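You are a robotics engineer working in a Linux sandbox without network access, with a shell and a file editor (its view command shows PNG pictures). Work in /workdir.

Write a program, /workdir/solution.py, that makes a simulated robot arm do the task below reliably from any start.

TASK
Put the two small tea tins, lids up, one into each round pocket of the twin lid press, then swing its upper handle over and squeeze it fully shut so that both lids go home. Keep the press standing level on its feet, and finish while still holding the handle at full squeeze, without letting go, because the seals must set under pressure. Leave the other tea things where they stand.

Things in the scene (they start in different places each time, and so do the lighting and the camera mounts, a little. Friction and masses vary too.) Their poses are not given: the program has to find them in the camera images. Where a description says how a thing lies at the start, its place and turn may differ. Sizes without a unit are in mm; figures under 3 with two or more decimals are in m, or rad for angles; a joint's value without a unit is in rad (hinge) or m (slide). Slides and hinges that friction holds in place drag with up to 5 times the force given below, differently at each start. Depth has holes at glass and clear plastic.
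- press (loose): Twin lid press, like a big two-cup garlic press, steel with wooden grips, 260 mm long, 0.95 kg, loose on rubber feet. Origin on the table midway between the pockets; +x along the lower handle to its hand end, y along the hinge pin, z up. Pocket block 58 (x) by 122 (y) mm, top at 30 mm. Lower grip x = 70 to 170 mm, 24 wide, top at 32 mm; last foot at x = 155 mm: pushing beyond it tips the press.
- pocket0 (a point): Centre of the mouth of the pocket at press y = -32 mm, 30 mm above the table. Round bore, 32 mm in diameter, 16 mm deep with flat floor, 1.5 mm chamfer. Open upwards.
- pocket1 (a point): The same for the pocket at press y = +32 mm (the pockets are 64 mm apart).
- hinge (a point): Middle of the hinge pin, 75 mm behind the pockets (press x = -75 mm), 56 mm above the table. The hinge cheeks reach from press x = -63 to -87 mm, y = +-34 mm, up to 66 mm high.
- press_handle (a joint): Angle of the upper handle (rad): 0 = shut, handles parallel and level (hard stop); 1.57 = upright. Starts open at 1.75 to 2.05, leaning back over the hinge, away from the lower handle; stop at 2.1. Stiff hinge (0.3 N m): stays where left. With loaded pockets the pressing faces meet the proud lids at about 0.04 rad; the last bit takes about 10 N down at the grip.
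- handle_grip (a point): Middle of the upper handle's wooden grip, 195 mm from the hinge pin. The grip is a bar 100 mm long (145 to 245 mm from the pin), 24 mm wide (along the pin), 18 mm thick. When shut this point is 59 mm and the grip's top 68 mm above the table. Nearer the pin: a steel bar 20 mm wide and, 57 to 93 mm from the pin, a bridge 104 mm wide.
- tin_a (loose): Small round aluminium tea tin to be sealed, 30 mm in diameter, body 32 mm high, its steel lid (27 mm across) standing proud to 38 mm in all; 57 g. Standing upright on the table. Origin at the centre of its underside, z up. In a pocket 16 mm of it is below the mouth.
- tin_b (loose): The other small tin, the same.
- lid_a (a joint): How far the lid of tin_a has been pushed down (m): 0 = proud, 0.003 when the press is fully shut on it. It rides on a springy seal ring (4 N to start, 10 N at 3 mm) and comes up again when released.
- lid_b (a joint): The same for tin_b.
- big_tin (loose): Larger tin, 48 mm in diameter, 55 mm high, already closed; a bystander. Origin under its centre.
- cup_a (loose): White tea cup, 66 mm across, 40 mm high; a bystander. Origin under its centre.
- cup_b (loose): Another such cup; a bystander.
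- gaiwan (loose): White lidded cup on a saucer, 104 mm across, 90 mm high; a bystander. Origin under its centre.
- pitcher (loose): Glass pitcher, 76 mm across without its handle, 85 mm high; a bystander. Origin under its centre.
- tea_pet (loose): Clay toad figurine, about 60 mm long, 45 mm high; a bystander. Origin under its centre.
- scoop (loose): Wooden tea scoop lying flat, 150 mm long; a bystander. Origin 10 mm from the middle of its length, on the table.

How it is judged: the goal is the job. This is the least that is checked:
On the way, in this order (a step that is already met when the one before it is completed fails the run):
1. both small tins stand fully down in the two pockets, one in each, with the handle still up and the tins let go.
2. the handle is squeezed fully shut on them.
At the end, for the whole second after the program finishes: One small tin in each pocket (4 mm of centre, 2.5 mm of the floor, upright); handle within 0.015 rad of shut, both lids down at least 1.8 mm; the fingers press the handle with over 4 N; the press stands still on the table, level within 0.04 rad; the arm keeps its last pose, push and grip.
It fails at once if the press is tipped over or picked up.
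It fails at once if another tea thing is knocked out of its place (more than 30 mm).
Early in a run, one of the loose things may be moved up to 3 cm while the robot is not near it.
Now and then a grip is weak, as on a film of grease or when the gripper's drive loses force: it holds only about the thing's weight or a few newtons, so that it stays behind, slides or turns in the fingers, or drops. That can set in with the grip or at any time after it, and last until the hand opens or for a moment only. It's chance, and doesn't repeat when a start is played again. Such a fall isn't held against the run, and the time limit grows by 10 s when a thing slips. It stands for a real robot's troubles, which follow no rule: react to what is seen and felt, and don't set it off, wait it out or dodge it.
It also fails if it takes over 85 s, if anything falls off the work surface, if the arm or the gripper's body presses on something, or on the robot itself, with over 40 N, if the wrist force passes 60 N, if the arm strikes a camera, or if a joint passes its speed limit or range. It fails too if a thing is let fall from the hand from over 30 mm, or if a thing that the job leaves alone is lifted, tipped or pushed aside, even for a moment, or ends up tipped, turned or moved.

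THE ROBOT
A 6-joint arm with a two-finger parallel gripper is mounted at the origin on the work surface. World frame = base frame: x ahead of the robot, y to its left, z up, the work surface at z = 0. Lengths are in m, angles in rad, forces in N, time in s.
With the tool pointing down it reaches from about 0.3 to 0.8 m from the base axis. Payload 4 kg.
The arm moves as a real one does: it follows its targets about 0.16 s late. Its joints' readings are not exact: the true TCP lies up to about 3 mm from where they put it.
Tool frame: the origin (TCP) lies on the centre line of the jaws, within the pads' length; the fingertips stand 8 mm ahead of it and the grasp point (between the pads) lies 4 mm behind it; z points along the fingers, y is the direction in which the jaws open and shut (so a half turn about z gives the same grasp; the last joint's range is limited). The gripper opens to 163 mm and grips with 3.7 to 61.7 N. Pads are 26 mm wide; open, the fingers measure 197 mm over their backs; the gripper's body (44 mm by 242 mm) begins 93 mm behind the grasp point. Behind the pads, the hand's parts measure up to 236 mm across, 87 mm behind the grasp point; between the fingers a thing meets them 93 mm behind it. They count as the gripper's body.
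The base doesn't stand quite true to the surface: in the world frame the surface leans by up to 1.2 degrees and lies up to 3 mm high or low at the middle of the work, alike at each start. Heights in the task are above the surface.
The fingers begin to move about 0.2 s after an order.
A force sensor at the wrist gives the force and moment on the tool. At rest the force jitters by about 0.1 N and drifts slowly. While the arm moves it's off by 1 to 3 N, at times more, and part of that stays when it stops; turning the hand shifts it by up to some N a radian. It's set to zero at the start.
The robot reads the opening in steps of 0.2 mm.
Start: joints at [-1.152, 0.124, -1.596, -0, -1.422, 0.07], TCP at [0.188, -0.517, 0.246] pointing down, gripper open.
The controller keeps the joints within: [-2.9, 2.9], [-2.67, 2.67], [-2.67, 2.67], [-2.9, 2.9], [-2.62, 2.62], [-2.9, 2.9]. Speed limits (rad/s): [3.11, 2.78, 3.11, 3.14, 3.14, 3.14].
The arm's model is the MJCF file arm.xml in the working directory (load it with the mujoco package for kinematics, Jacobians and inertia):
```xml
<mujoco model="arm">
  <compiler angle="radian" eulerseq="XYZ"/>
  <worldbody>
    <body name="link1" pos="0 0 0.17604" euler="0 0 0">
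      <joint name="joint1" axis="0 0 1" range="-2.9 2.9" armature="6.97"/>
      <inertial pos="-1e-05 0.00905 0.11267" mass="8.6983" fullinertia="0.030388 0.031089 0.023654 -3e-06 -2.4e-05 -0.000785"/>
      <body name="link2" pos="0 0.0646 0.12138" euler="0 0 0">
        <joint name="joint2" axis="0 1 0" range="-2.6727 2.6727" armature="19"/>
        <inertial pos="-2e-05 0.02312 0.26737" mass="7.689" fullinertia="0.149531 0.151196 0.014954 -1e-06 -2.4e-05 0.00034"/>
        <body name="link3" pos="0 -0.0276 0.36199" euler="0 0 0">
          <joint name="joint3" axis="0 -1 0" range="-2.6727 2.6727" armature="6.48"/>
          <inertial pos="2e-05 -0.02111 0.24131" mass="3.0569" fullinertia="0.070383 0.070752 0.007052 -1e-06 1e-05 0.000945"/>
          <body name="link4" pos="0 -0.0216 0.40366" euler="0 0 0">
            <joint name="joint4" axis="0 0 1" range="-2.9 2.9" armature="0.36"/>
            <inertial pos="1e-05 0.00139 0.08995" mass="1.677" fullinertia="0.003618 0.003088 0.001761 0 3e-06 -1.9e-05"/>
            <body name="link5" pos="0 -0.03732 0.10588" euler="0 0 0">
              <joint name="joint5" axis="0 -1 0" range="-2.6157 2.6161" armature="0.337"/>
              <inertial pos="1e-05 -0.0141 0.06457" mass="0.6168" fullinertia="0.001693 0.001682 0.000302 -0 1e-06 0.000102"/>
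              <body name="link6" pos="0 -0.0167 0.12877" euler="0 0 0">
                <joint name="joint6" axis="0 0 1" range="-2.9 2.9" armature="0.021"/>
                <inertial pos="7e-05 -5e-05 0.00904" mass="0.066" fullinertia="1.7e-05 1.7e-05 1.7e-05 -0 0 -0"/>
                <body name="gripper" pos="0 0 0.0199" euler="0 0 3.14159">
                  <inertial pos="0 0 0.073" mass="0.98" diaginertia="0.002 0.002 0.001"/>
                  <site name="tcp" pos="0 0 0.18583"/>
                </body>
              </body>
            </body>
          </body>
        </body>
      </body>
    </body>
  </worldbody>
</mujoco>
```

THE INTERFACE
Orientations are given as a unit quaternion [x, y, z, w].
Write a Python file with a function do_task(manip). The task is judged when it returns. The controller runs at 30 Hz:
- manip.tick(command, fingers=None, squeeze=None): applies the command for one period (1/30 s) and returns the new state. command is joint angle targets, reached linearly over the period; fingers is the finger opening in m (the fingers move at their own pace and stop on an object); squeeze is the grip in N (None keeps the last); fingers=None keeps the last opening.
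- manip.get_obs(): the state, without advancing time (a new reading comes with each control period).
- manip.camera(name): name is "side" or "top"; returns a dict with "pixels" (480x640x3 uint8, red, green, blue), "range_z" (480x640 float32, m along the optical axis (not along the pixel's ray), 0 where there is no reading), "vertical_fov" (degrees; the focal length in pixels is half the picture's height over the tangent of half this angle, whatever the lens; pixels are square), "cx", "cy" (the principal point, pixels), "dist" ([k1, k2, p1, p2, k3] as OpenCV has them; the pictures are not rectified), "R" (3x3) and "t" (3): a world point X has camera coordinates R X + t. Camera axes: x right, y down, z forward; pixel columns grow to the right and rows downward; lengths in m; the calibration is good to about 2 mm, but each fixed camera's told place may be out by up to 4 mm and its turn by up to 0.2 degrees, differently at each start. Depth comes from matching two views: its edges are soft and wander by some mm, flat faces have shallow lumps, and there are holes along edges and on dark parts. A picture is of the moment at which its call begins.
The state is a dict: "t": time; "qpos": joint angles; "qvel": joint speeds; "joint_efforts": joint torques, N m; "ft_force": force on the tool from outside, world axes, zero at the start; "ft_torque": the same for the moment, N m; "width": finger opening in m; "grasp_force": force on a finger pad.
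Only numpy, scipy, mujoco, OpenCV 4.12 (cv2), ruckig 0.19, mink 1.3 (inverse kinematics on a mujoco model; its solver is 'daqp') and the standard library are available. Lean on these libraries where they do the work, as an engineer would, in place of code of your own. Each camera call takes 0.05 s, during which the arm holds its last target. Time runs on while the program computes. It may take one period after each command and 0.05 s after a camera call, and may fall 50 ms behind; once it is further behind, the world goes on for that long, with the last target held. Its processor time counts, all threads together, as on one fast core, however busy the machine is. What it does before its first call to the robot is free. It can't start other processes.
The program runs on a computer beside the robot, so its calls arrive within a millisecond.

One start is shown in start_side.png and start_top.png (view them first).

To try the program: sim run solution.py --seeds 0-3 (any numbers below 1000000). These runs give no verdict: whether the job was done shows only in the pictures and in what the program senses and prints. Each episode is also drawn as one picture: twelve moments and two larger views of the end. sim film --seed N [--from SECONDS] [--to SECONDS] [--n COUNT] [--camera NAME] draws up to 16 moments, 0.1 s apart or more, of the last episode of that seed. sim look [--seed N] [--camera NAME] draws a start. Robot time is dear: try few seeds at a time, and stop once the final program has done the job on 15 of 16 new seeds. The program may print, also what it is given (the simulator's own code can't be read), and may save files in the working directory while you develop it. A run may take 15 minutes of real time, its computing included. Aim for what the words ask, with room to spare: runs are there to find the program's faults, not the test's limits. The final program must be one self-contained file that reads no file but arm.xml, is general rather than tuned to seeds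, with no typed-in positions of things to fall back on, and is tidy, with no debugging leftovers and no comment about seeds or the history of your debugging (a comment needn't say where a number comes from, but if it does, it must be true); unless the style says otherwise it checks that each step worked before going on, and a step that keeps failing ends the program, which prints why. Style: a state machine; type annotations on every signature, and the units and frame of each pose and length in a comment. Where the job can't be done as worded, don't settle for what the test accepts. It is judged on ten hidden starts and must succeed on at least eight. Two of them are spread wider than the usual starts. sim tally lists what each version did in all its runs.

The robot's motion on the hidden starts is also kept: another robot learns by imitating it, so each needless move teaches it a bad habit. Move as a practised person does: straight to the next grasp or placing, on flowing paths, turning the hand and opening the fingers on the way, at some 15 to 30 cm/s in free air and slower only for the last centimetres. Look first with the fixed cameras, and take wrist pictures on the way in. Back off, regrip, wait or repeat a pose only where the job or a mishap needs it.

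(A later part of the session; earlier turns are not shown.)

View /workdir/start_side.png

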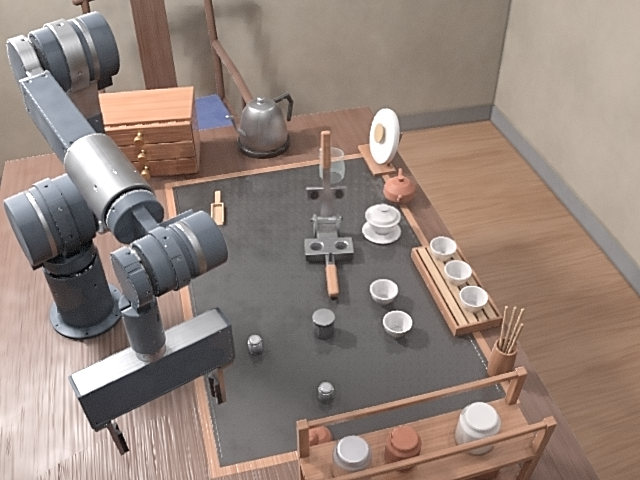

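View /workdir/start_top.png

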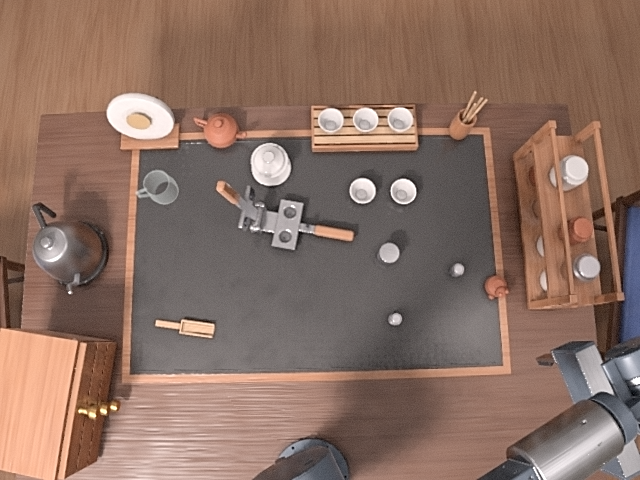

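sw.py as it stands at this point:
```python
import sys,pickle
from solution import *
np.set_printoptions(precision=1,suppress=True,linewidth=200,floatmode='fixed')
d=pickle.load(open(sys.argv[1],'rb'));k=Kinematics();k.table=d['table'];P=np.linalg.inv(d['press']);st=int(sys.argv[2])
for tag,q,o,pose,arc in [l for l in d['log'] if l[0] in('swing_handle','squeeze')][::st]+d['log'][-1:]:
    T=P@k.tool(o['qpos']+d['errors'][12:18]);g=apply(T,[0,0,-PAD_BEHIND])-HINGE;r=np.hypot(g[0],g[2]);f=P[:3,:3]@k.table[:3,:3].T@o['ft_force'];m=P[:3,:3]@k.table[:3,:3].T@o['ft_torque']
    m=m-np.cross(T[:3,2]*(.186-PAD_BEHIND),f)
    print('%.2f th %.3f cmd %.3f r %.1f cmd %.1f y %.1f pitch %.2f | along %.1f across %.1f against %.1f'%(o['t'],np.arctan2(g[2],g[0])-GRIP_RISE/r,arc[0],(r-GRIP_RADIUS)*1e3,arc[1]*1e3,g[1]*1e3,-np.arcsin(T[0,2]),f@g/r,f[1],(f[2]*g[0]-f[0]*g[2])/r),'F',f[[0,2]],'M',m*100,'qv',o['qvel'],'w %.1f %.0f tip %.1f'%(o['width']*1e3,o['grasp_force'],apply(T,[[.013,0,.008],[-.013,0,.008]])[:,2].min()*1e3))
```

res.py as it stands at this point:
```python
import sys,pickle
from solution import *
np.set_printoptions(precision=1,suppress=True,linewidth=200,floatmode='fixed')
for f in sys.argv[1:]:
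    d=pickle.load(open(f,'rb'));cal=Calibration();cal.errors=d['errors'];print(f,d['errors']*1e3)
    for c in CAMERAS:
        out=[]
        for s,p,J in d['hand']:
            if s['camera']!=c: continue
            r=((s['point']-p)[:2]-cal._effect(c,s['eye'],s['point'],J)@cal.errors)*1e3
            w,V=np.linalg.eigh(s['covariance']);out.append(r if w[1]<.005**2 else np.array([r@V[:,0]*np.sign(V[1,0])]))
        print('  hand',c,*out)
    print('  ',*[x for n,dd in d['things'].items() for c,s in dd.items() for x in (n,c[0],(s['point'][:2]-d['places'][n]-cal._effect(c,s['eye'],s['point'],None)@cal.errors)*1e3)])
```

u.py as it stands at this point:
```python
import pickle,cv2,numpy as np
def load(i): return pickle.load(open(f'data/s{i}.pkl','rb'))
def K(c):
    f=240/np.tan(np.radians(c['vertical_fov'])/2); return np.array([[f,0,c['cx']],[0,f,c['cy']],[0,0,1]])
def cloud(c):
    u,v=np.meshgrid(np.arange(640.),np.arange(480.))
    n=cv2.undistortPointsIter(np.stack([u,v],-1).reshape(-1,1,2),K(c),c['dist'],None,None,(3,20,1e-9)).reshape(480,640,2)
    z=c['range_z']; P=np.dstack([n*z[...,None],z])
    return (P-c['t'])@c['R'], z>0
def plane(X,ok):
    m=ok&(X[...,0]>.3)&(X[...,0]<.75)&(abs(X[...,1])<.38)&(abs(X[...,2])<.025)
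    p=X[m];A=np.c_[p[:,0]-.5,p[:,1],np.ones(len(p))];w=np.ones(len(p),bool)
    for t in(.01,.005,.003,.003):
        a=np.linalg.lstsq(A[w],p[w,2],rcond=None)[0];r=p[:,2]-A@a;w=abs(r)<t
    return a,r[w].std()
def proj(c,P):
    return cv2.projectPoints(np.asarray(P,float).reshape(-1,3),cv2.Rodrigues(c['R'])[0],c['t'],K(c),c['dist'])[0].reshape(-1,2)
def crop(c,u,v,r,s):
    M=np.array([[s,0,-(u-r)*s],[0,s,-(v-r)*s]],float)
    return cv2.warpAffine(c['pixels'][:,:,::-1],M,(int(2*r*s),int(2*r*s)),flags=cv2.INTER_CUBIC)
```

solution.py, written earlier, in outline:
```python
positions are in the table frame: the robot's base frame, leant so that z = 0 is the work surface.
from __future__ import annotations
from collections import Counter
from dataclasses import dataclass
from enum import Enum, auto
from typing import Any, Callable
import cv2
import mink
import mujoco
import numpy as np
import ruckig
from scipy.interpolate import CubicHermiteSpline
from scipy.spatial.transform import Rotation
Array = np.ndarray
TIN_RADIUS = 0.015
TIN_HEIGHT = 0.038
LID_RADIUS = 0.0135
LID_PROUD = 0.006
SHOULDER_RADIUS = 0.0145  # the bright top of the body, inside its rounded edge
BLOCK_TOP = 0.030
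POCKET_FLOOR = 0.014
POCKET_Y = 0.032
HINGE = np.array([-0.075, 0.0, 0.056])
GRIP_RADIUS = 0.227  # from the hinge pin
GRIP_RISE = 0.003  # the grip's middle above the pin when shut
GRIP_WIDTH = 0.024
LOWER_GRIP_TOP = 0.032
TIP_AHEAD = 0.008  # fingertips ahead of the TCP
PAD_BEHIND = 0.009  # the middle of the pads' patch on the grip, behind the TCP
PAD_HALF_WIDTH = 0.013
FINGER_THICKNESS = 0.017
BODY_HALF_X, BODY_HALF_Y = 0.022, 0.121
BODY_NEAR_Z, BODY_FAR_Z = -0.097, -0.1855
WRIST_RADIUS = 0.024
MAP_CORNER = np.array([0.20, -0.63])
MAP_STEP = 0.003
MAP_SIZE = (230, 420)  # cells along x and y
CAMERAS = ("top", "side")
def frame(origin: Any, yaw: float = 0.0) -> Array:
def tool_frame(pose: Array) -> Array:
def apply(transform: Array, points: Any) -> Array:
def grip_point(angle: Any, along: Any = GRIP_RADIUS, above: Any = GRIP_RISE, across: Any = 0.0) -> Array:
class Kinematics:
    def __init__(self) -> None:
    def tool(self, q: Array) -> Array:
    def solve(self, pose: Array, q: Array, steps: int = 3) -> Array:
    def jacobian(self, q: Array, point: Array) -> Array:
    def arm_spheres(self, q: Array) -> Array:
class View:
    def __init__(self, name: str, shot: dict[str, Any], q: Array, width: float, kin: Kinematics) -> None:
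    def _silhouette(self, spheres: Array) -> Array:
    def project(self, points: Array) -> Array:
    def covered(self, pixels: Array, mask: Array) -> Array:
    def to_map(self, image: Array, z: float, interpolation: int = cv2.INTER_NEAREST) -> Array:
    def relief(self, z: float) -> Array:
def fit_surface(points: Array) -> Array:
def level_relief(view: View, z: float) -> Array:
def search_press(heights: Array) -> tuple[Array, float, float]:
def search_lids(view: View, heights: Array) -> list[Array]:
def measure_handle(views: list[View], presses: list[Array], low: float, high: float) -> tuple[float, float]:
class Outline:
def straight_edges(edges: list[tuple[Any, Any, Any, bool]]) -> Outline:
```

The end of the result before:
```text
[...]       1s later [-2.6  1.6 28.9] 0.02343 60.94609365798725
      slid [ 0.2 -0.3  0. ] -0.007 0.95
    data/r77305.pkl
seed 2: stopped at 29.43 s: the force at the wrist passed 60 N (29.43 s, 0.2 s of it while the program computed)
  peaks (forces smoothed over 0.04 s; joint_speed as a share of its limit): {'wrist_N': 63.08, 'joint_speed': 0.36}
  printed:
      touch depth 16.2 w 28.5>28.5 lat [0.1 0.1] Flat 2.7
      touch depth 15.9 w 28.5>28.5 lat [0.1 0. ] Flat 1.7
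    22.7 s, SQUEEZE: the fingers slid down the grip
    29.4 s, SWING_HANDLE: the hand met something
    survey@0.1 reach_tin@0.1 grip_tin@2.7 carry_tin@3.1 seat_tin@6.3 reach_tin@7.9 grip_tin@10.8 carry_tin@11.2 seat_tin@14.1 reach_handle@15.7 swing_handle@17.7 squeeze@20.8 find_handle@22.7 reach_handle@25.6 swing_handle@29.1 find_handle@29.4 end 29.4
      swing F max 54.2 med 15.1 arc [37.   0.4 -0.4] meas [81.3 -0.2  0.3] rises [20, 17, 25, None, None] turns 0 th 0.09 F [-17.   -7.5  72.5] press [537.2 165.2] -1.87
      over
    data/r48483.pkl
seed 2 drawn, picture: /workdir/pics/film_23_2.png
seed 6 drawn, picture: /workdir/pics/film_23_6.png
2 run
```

```bash
cd /workdir; python sw.py data/r77305.pkl 5 | cut -c1-135;  python sw.py data/r48483.pkl 4| cut -c1-115,150-; python res.py data/r48483.pkl
```

View /workdir/pics/film_23_2.png

```text
15.77 th 2.063 cmd 2.068 r 0.4 cmd -1.2 y 0.3 pitch -0.00 | along 1.3 across 0.7 against -2.7 F [1.7 2.4] M [-19.1   3.0   2.7] qv [ 0.
15.93 th 2.066 cmd 2.039 r 0.5 cmd -1.5 y -0.0 pitch 0.00 | along 4.5 across 1.5 against -4.2 F [1.5 5.9] M [ -0.8 -18.4  -0.7] qv [-0.
16.10 th 2.053 cmd 1.962 r 0.4 cmd -1.5 y -0.6 pitch 0.04 | along 9.4 across 2.7 against 1.3 F [-5.6  7.7] M [  9.8 -95.2   2.1] qv [-0
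16.27 th 1.974 cmd 1.881 r 0.5 cmd -1.7 y -1.0 pitch 0.12 | along 3.4 across 3.9 against 1.8 F [-3.1  2.4] M [  4.6 -58.4   9.6] qv [-0
16.43 th 1.891 cmd 1.800 r 0.3 cmd -2.5 y -0.8 pitch 0.20 | along 4.8 across 3.3 against 2.4 F [-3.9  3.8] M [  3.0 -78.0  12.3] qv [-0
16.60 th 1.811 cmd 1.720 r 0.1 cmd -3.1 y -0.4 pitch 0.29 | along 8.4 across 2.9 against 0.7 F [-2.8  7.9] M [-23.1 -86.7  11.7] qv [-0
16.77 th 1.730 cmd 1.639 r -0.1 cmd -3.5 y -0.3 pitch 0.37 | along 11.3 across 0.7 against -0.1 F [-1.9 11.1] M [ -24.0 -109.0    8.5] 
16.93 th 1.651 cmd 1.558 r -0.2 cmd -3.7 y -0.2 pitch 0.46 | along 15.7 across -1.2 against 0.0 F [-1.5 15.6] M [ -22.3 -122.6    9.2] 
17.10 th 1.571 cmd 1.474 r -0.3 cmd -3.7 y -0.1 pitch 0.53 | along 16.7 across -2.6 against 1.6 F [-1.8 16.7] M [-15.2 -72.7  12.0] qv 
17.27 th 1.489 cmd 1.351 r -0.4 cmd -3.7 y 0.5 pitch 0.58 | along 17.1 across -6.1 against 8.1 F [-6.9 17.6] M [-59.9  47.0   3.9] qv [
17.43 th 1.367 cmd 1.219 r -1.6 cmd -3.8 y 0.6 pitch 0.60 | along 13.5 across -4.5 against 7.5 F [-4.8 14.7] M [-49.3  48.4  20.0] qv [
17.60 th 1.241 cmd 1.087 r -2.8 cmd -4.2 y 0.4 pitch 0.59 | along 14.7 across -4.2 against 7.2 F [-2.3 16.2] M [-47.5  49.4  28.5] qv [
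17.77 th 1.107 cmd 0.954 r -3.9 cmd -4.1 y 0.5 pitch 0.54 | along 14.7 across -4.2 against 8.1 F [-0.8 16.8] M [-59.4  30.9  35.6] qv [
17.93 th 0.973 cmd 0.822 r -4.4 cmd -3.8 y -0.5 pitch 0.47 | along 8.5 across -2.3 against 6.7 F [-0.9 10.8] M [-45.3  67.9  31.5] qv [
18.10 th 0.834 cmd 0.690 r -3.6 cmd -4.1 y -0.5 pitch 0.38 | along 5.5 across -2.6 against 6.2 F [-1.0  8.2] M [-52.3  66.7  38.2] qv [
18.27 th 0.699 cmd 0.558 r -2.9 cmd -3.9 y -0.4 pitch 0.28 | along 12.0 across -4.8 against 6.2 F [ 5.1 12.6] M [-57.0  55.8  38.7] qv 
18.43 th 0.565 cmd 0.426 r -2.6 cmd -3.3 y -0.5 pitch 0.19 | along 13.4 across -5.2 against 6.8 F [ 7.5 13.0] M [-50.3  40.5  35.9] qv 
18.60 th 0.431 cmd 0.294 r -2.5 cmd -2.6 y -0.9 pitch 0.11 | along 11.6 across -4.2 against 6.6 F [ 7.6 11.0] M [-49.4  33.5  34.2] qv 
18.77 th 0.298 cmd 0.162 r -2.5 cmd -1.9 y -1.1 pitch 0.04 | along 10.4 across -4.0 against 6.6 F [7.9 9.4] M [-22.2  39.8  29.7] qv [ 
18.93 th 0.166 cmd 0.057 r -2.5 cmd -1.3 y -1.3 pitch 0.01 | along 9.3 across -2.3 against 6.3 F [8.0 7.9] M [-11.9  56.2  26.3] qv [-0
19.10 th 0.070 cmd 0.030 r -2.7 cmd -0.7 y -1.5 pitch 0.00 | along 11.6 across 3.0 against 5.9 F [11.1  6.8] M [-5.7 55.2 16.7] qv [-0.
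19.27 th 0.043 cmd 0.024 r -2.7 cmd -0.0 y -1.4 pitch 0.00 | along 10.4 across 0.2 against 7.0 F [10.0  7.5] M [-14.4  72.4  18.9] qv [
19.43 th 0.036 cmd 0.016 r -2.6 cmd 0.4 y -1.4 pitch 0.00 | along 6.5 across -1.6 against 7.6 F [6.1 7.9] M [-26.6  81.3  13.3] qv [-0.
19.60 th 0.028 cmd 0.008 r -2.5 cmd 0.7 y -1.4 pitch 0.00 | along 4.4 across -1.9 against 7.9 F [4.0 8.1] M [-23.3  90.3  14.3] qv [-0.
19.77 th 0.020 cmd -0.000 r -2.5 cmd 0.9 y -1.4 pitch 0.00 | along 4.2 across -1.8 against 8.7 F [3.9 8.8] M [-23.6  90.9   8.4] qv [-0
19.93 th 0.013 cmd -0.009 r -2.4 cmd 1.0 y -1.4 pitch 0.00 | along 3.2 across -2.8 against 10.2 F [ 2.9 10.2] M [-21.6  87.4   8.7] qv 
20.10 th 0.005 cmd -0.017 r -2.3 cmd 1.2 y -1.4 pitch 0.00 | along 2.3 across -2.7 against 10.7 F [ 2.1 10.8] M [-23.0  90.0   8.7] qv 
20.27 th -0.003 cmd -0.025 r -2.3 cmd 1.3 y -1.4 pitch 0.00 | along 2.3 across -2.7 against 11.5 F [ 2.2 11.5] M [-21.2  91.9   9.3] qv
20.43 th -0.011 cmd -0.033 r -2.2 cmd 1.4 y -1.4 pitch 0.00 | along 3.1 across -2.7 against 12.0 F [ 3.1 12.0] M [-15.4  82.8  21.3] qv
20.60 th -0.018 cmd -0.041 r -2.1 cmd 1.6 y -1.4 pitch 0.00 | along 4.5 across -2.0 against 12.6 F [ 4.5 12.5] M [-18.5  83.6  12.5] qv
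20.77 th -0.026 cmd -0.049 r -2.0 cmd 1.7 y -1.4 pitch 0.00 | along 4.4 across -2.2 against 14.0 F [ 4.5 14.0] M [-17.2  80.0  19.8] qv
20.93 th -0.028 cmd -0.034 r -2.0 cmd 1.8 y -1.4 pitch 0.00 | along 2.9 across -5.8 against 29.1 F [ 3.3 29.1] M [-24.8  84.2  20.2] qv
21.10 th -0.027 cmd -0.035 r -2.0 cmd 2.0 y -1.4 pitch 0.00 | along 2.6 across -4.3 against 16.4 F [ 2.8 16.4] M [-25.3  85.0  19.0] qv
21.27 th -0.027 cmd -0.038 r -2.0 cmd 2.0 y -1.5 pitch 0.00 | along 1.1 across -0.9 against 16.8 F [ 1.3 16.8] M [-15.7  86.2  16.9] qv
21.43 th -0.027 cmd -0.041 r -2.0 cmd 2.1 y -1.5 pitch 0.00 | along 0.8 across -0.1 against 18.2 F [ 1.0 18.2] M [-13.1  86.9  17.2] qv
21.60 th -0.028 cmd -0.043 r -2.0 cmd 2.1 y -1.5 pitch 0.00 | along 1.4 across -1.4 against 21.6 F [ 1.7 21.6] M [-18.7  88.0  17.2] qv
21.77 th -0.028 cmd -0.044 r -2.0 cmd 2.2 y -1.4 pitch 0.00 | along 1.6 across -2.5 against 24.4 F [ 2.0 24.4] M [-18.8  86.2  17.1] qv
21.93 th -0.028 cmd -0.044 r -2.0 cmd 2.2 y -1.4 pitch 0.00 | along -0.5 across -3.3 against 26.5 F [-0.1 26.5] M [-21.5  87.8  17.3] q
23.03 th -0.028 cmd -0.044 r -2.0 cmd 2.2 y -1.4 pitch 0.00 | along -0.4 across -3.3 against 28.9 F [ 0.0 28.9] M [-21.6  90.7  17.9] q
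17.73 th 1.914 cmd 1.923 r 0.1 cmd -1.2 y 0.5 pitch 0.00 | along 1.7 across 1.0 against -2.5 F [1.8 2.5] M [ 2.1  10.0  0.0] w 23.8 61 tip 251.9
17.87 th 1.914 cmd 1.906 r 0.1 cmd -1.7 y 0.5 pitch 0.00 | along 4.5 across 1.2 against -3.2 F [1.4 5.3] M [ 6.8 -20.0 -0.0] w 23.8 61 tip 251.8
18.00 th 1.914 cmd 1.850 r -0.0 cmd -1.9 y -0.0 pitch 0.02 | along 15.6 across 2.5 against -4.4 F [-1.3 16.2] M [ 13  0.2  0.3 -0.2] w 23.8 61 tip 251.5
18.13 th 1.875 cmd 1.785 r 0.0 cmd -1.9 y -0.2 pitch 0.07 | along 12.7 across 3.9 against 1.9 F [-5.8 11.5] M [  9. 0.3  0.4 -0.3] w 23.8 61 tip 253.8
18.27 th 1.806 cmd 1.720 r 0.3 cmd -2.3 y -0.5 pitch 0.14 | along 6.7 across 3.4 against 2.1 F [-3.7  6.0] M [ 25.90.4  0.4 -0.4] w 23.8 61 tip 257.7
18.40 th 1.741 cmd 1.656 r 0.2 cmd -2.8 y -0.2 pitch 0.20 | along 7.6 across 3.4 against 1.4 F [-2.8  7.2] M [ 14.50.4  0.3 -0.4] w 23.8 61 tip 260.2
18.53 th 1.676 cmd 1.591 r 0.2 cmd -3.1 y 0.2 pitch 0.27 | along 10.0 across 2.6 against 1.8 F [-2.9  9.7] M [  -0.5  0.5  0.3 -0.5] w 23.8 61 tip 261.7
18.67 th 1.611 cmd 1.527 r 0.2 cmd -3.4 y 0.5 pitch 0.34 | along 12.9 across 2.4 against 0.4 F [-1.1 12.8] M [-25.80.5  0.2 -0.5] w 23.8 61 tip 262.5
18.80 th 1.549 cmd 1.453 r 0.3 cmd -3.5 y 0.7 pitch 0.39 | along 13.8 across 0.9 against 4.3 F [-4.2 13.8] M [-30.00.4  0.1 -0.4] w 23.8 61 tip 262.6
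18.93 th 1.483 cmd 1.352 r 0.4 cmd -3.7 y 0.9 pitch 0.43 | along 14.1 across -1.2 against 8.8 F [-7.7 14.8] M [-23. 0.3  0.0 -0.4] w 23.8 48 tip 261.9
19.07 th 1.390 cmd 1.246 r 0.0 cmd -3.8 y 1.5 pitch 0.45 | along 17.8 across -6.4 against 6.9 F [-3.9 18.7] M [-35. 0.1 -0.0 -0.4] w 23.8 48 tip 258.9
19.20 th 1.287 cmd 1.140 r -0.3 cmd -3.8 y 1.9 pitch 0.45 | along 21.1 across -6.5 against 6.3 F [-0.4 22.1] M [-42  0.0 -0.1 -0.3] w 23.8 48 tip 253.5
19.33 th 1.188 cmd 1.034 r -0.6 cmd -3.3 y 1.8 pitch 0.43 | along 24.0 across -6.4 against 7.0 F [ 2.2 25.0] M [-43 -0.2 -0.0 -0.2] w 23.8 48 tip 246.2
19.47 th 1.080 cmd 0.929 r -0.7 cmd -2.6 y 2.0 pitch 0.40 | along 26.8 across -6.2 against 7.2 F [ 5.9 27.2] M [-49 -0.3 -0.0 -0.1] w 23.8 48 tip 236.3
19.60 th 0.971 cmd 0.823 r -0.7 cmd -1.7 y 2.0 pitch 0.35 | along 27.0 across -5.8 against 6.1 F [ 9.9 25.9] M [-48 -0.4  0.0  0.0] w 23.8 48 tip 224.1
19.73 th 0.865 cmd 0.717 r -0.1 cmd -0.8 y 1.2 pitch 0.30 | along 16.0 across -1.8 against 7.0 F [ 4.8 16.8] M [-18 -0.4  0.1  0.1] w 23.6 48 tip 210.5
19.87 th 0.757 cmd 0.612 r 0.7 cmd -0.4 y 1.3 pitch 0.24 | along 10.7 across -2.8 against 6.8 F [ 3.0 12.3] M [-18.-0.4  0.1  0.1] w 23.6 48 tip 194.9
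20.00 th 0.645 cmd 0.506 r 1.5 cmd 0.0 y 1.3 pitch 0.18 | along 15.6 across -3.7 against 5.8 F [ 8.8 14.1] M [-16.80.4  0.1  0.1] w 23.6 48 tip 176.6
20.13 th 0.537 cmd 0.400 r 2.2 cmd 0.7 y 1.3 pitch 0.13 | along 16.3 across -3.2 against 6.3 F [10.6 14.0] M [-23.70.4  0.2  0.2] w 23.4 48 tip 157.3
20.27 th 0.430 cmd 0.294 r 2.6 cmd 1.4 y 1.3 pitch 0.08 | along 15.1 across -2.6 against 6.5 F [10.9 12.3] M [-17.20.3  0.2  0.1] w 23.4 48 tip 136.6
20.40 th 0.324 cmd 0.189 r 3.0 cmd 2.1 y 1.2 pitch 0.04 | along 15.2 across -0.8 against 6.5 F [12.2 11.2] M [-34.70.2  0.3  0.1] w 23.4 48 tip 114.6
20.53 th 0.218 cmd 0.091 r 3.3 cmd 2.9 y 1.1 pitch 0.01 | along 14.5 across -0.5 against 5.9 F [12.8  9.1] M [-23.30.1  0.3  0.0] w 23.3 48 tip 91.5
20.67 th 0.120 cmd 0.040 r 2.7 cmd 3.6 y 0.6 pitch 0.00 | along 12.0 across 2.2 against 6.3 F [11.0  7.8] M [-14.0 .0  0.3 -0.0] w 23.3 48 tip 69.4
20.80 th 0.059 cmd 0.030 r 2.4 cmd 4.2 y -0.0 pitch 0.00 | along 9.8 across 2.9 against 6.6 F [9.3 7.3] M [-1.6 71..1 -0.0] w 23.1 61 tip 55.6
20.93 th 0.042 cmd 0.024 r 2.5 cmd 4.5 y 0.1 pitch 0.00 | along 5.8 across -1.0 against 7.3 F [5.4 7.6] M [-17.9  8  0.0 -0.0] w 23.1 61 tip 51.7
21.07 th 0.037 cmd 0.017 r 2.6 cmd 4.7 y 0.1 pitch 0.00 | along 4.7 across -2.8 against 7.2 F [4.4 7.5] M [-14.1  7  0.0 -0.0] w 23.1 61 tip 50.4
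21.20 th 0.030 cmd 0.011 r 2.7 cmd 4.9 y 0.1 pitch 0.00 | along 3.8 across -3.1 against 7.2 F [3.5 7.4] M [-11.7  8  0.0 -0.0] w 23.1 61 tip 48.9
21.33 th 0.024 cmd 0.004 r 2.7 cmd 5.0 y 0.1 pitch 0.00 | along 4.1 across -2.6 against 7.2 F [3.8 7.4] M [-12.8  7  0.0 -0.0] w 23.1 61 tip 47.4
21.47 th 0.017 cmd -0.002 r 2.8 cmd 5.1 y 0.1 pitch 0.00 | along 3.4 across -2.4 against 7.3 F [3.2 7.4] M [-14.6  0  0.0 -0.0] w 23.1 61 tip 45.9
21.60 th 0.011 cmd -0.008 r 2.9 cmd 5.3 y 0.1 pitch 0.00 | along 2.9 across -2.4 against 7.3 F [2.7 7.4] M [-15.3  0  0.0  0.0] w 23.1 61 tip 44.5
21.73 th 0.004 cmd -0.015 r 2.9 cmd 5.4 y 0.1 pitch 0.00 | along 2.9 across -2.1 against 8.0 F [2.8 8.0] M [-13.9  0  0.0 -0.0] w 23.1 61 tip 43.0
21.87 th -0.001 cmd -0.021 r 3.0 cmd 5.5 y 0.1 pitch 0.00 | along 3.2 across -2.4 against 9.9 F [3.1 9.9] M [-22.5 .0  0.0  0.0] w 23.1 61 tip 41.7
22.00 th -0.007 cmd -0.028 r 3.1 cmd 5.6 y 0.1 pitch 0.00 | along 3.7 across -2.0 against 9.9 F [3.7 9.9] M [-22.7 .0  0.0 -0.0] w 23.1 61 tip 40.3
22.13 th -0.014 cmd -0.034 r 3.1 cmd 5.8 y 0.1 pitch 0.00 | along 2.8 across -2.4 against 11.0 F [ 2.8 11.0] M [-18  0.0  0.0  0.0] w 23.1 61 tip 38.8
22.27 th -0.020 cmd -0.041 r 3.2 cmd 5.9 y 0.0 pitch 0.00 | along 3.3 across -2.2 against 11.0 F [ 3.4 11.0] M [-15  0.0  0.0 -0.0] w 23.1 61 tip 37.4
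22.40 th -0.026 cmd -0.047 r 3.3 cmd 6.0 y 0.0 pitch 0.00 | along 2.9 across -2.3 against 12.1 F [ 3.1 12.0] M [-17 -0.0  0.0  0.0] w 23.1 61 tip 35.9
22.53 th -0.032 cmd -0.054 r 3.4 cmd 6.1 y 0.0 pitch 0.00 | along 3.6 across -2.0 against 11.9 F [ 3.8 11.8] M [-15 -0.0  0.0 -0.0] w 23.1 61 tip 34.5
22.67 th -0.039 cmd -0.060 r 3.4 cmd 6.2 y 0.0 pitch 0.00 | along 3.0 across -2.5 against 13.4 F [ 3.4 13.3] M [-13  0.0  0.0  0.0] w 23.1 61 tip 33.1
29.15 th 0.093 cmd 0.088 r -0.0 cmd 0.0 y 0.1 pitch -0.00 | along 2.3 across -2.9 against 4.1 F [1.8 4.3] M [-5.9   0.0  0.0] w 23.4 48 tip 63.2
29.28 th 0.092 cmd 0.059 r -0.1 cmd 0.2 y 0.2 pitch 0.00 | along 4.5 across -4.5 against 8.9 F [3.5 9.3] M [-11.4  0  0.0 -0.0] w 23.4 48 tip 62.9
29.42 th 0.081 cmd 0.037 r -0.2 cmd 0.4 y 0.3 pitch -0.00 | along 18.9 across -14.1 against 71.1 F [12.1 72.5] M [-.0 -0.0  0.0 -0.0] w 23.4 48 tip 60.4
data/r48483.pkl [ 3.4  0.6  0.2 -0.1 -2.1 -0.2  1.8 -0.6 -3.0  3.1 -3.2  1.5  1.0  1.0 -0.5  0.3  0.3 -0.0 -0.0 -0.3  2.0]
  hand top [-0.0] [0.5] [-0.1] [-0.1]
  hand side [ 0.4 -0.3] [-1.3 -0.0] [-0.1 -0.1] [ 0.0 -0.1] [-0.1  1.0] [ 0.1 -0.1] [0.2 0.1]
   press t [-0.0 -0.0] tin1 t [-0.0  0.1] tin1 s [-0.0 -0.1] tin2 t [ 0.0 -0.2] tin2 s [0.1 0.3]
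```

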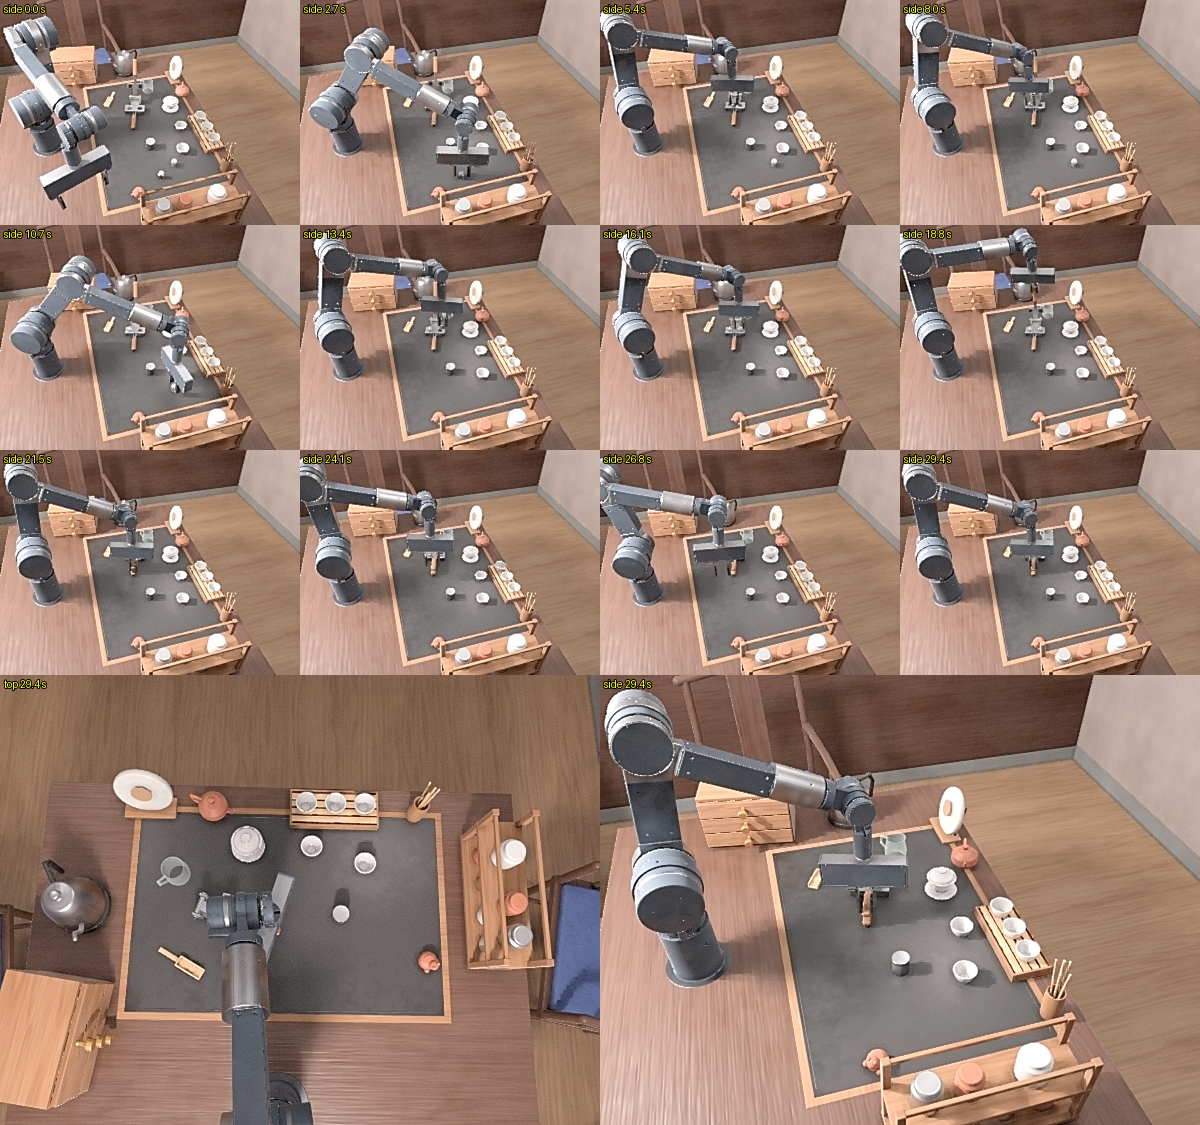

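```bash
cd /workdir; cat > v7.py <<'E'
from u import *
import sys
from solution import *
r=pickle.load(open(sys.argv[1],'rb'));k=Kinematics();k.table=r['table']
sc=Scene(k);sc.cal.errors=r['errors'];sc.cal.places=r['places'];sc.press_yaw=r['yaw']
sh=[x for x in r['shots'] if x[0]=='find_handle'][:8];A=[]
for i,(tag,c,o,s) in enumerate(sh):
    v=View(c,s,o['qpos'],o['width'],k);P=sc.guess(v,'press',.03,sc.press_yaw)@frame([0,0,-.03]);a=measure_handle([v],[P],0,2.15);print(c,o['t'],a)
    c0=v.project(apply(P,[.08,0,.08]));im=crop(s,*c0,58,4)
    for an,col in((0,(0,255,0)),(a[0],(0,0,255))):
      for rr in(.145,.245):
        Q=v.project(apply(P,np.array([grip_point(an,rr,.003+u,w) for u,w in((-.009,-.012),(-.009,.012),(.009,.012),(.009,-.012))])));cv2.polylines(im,[np.int32((Q-c0+58)*4)],True,col)
    A.append(im)
A+=[A[0]*0]*8
cv2.imwrite('pics/z.png',np.vstack([np.hstack(A[0:8:2]),np.hstack(A[1:8:2])]))
E
python v7.py data/r48483.pkl
```

View /workdir/pics/z.png

```text
top 24.2667 (0.6875357416619446, 0.11238513413619125)
side 24.35 (0.020780925084986978, 0.20426101878610492)
top 24.4333 (0.6411935968411362, 0.11301008051575595)
side 24.5167 (0.014241503922309613, 0.16744586227252561)
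top 24.9 (0.06966722399027178, 0.189713202764223)
side 24.9833 (1.1655962079285778, 0.3094090458709709)
top 25.3667 (0.03843561554369867, 0.5704953047295748)
side 25.45 (1.2443767127210532, 0.2512655792588379)
```

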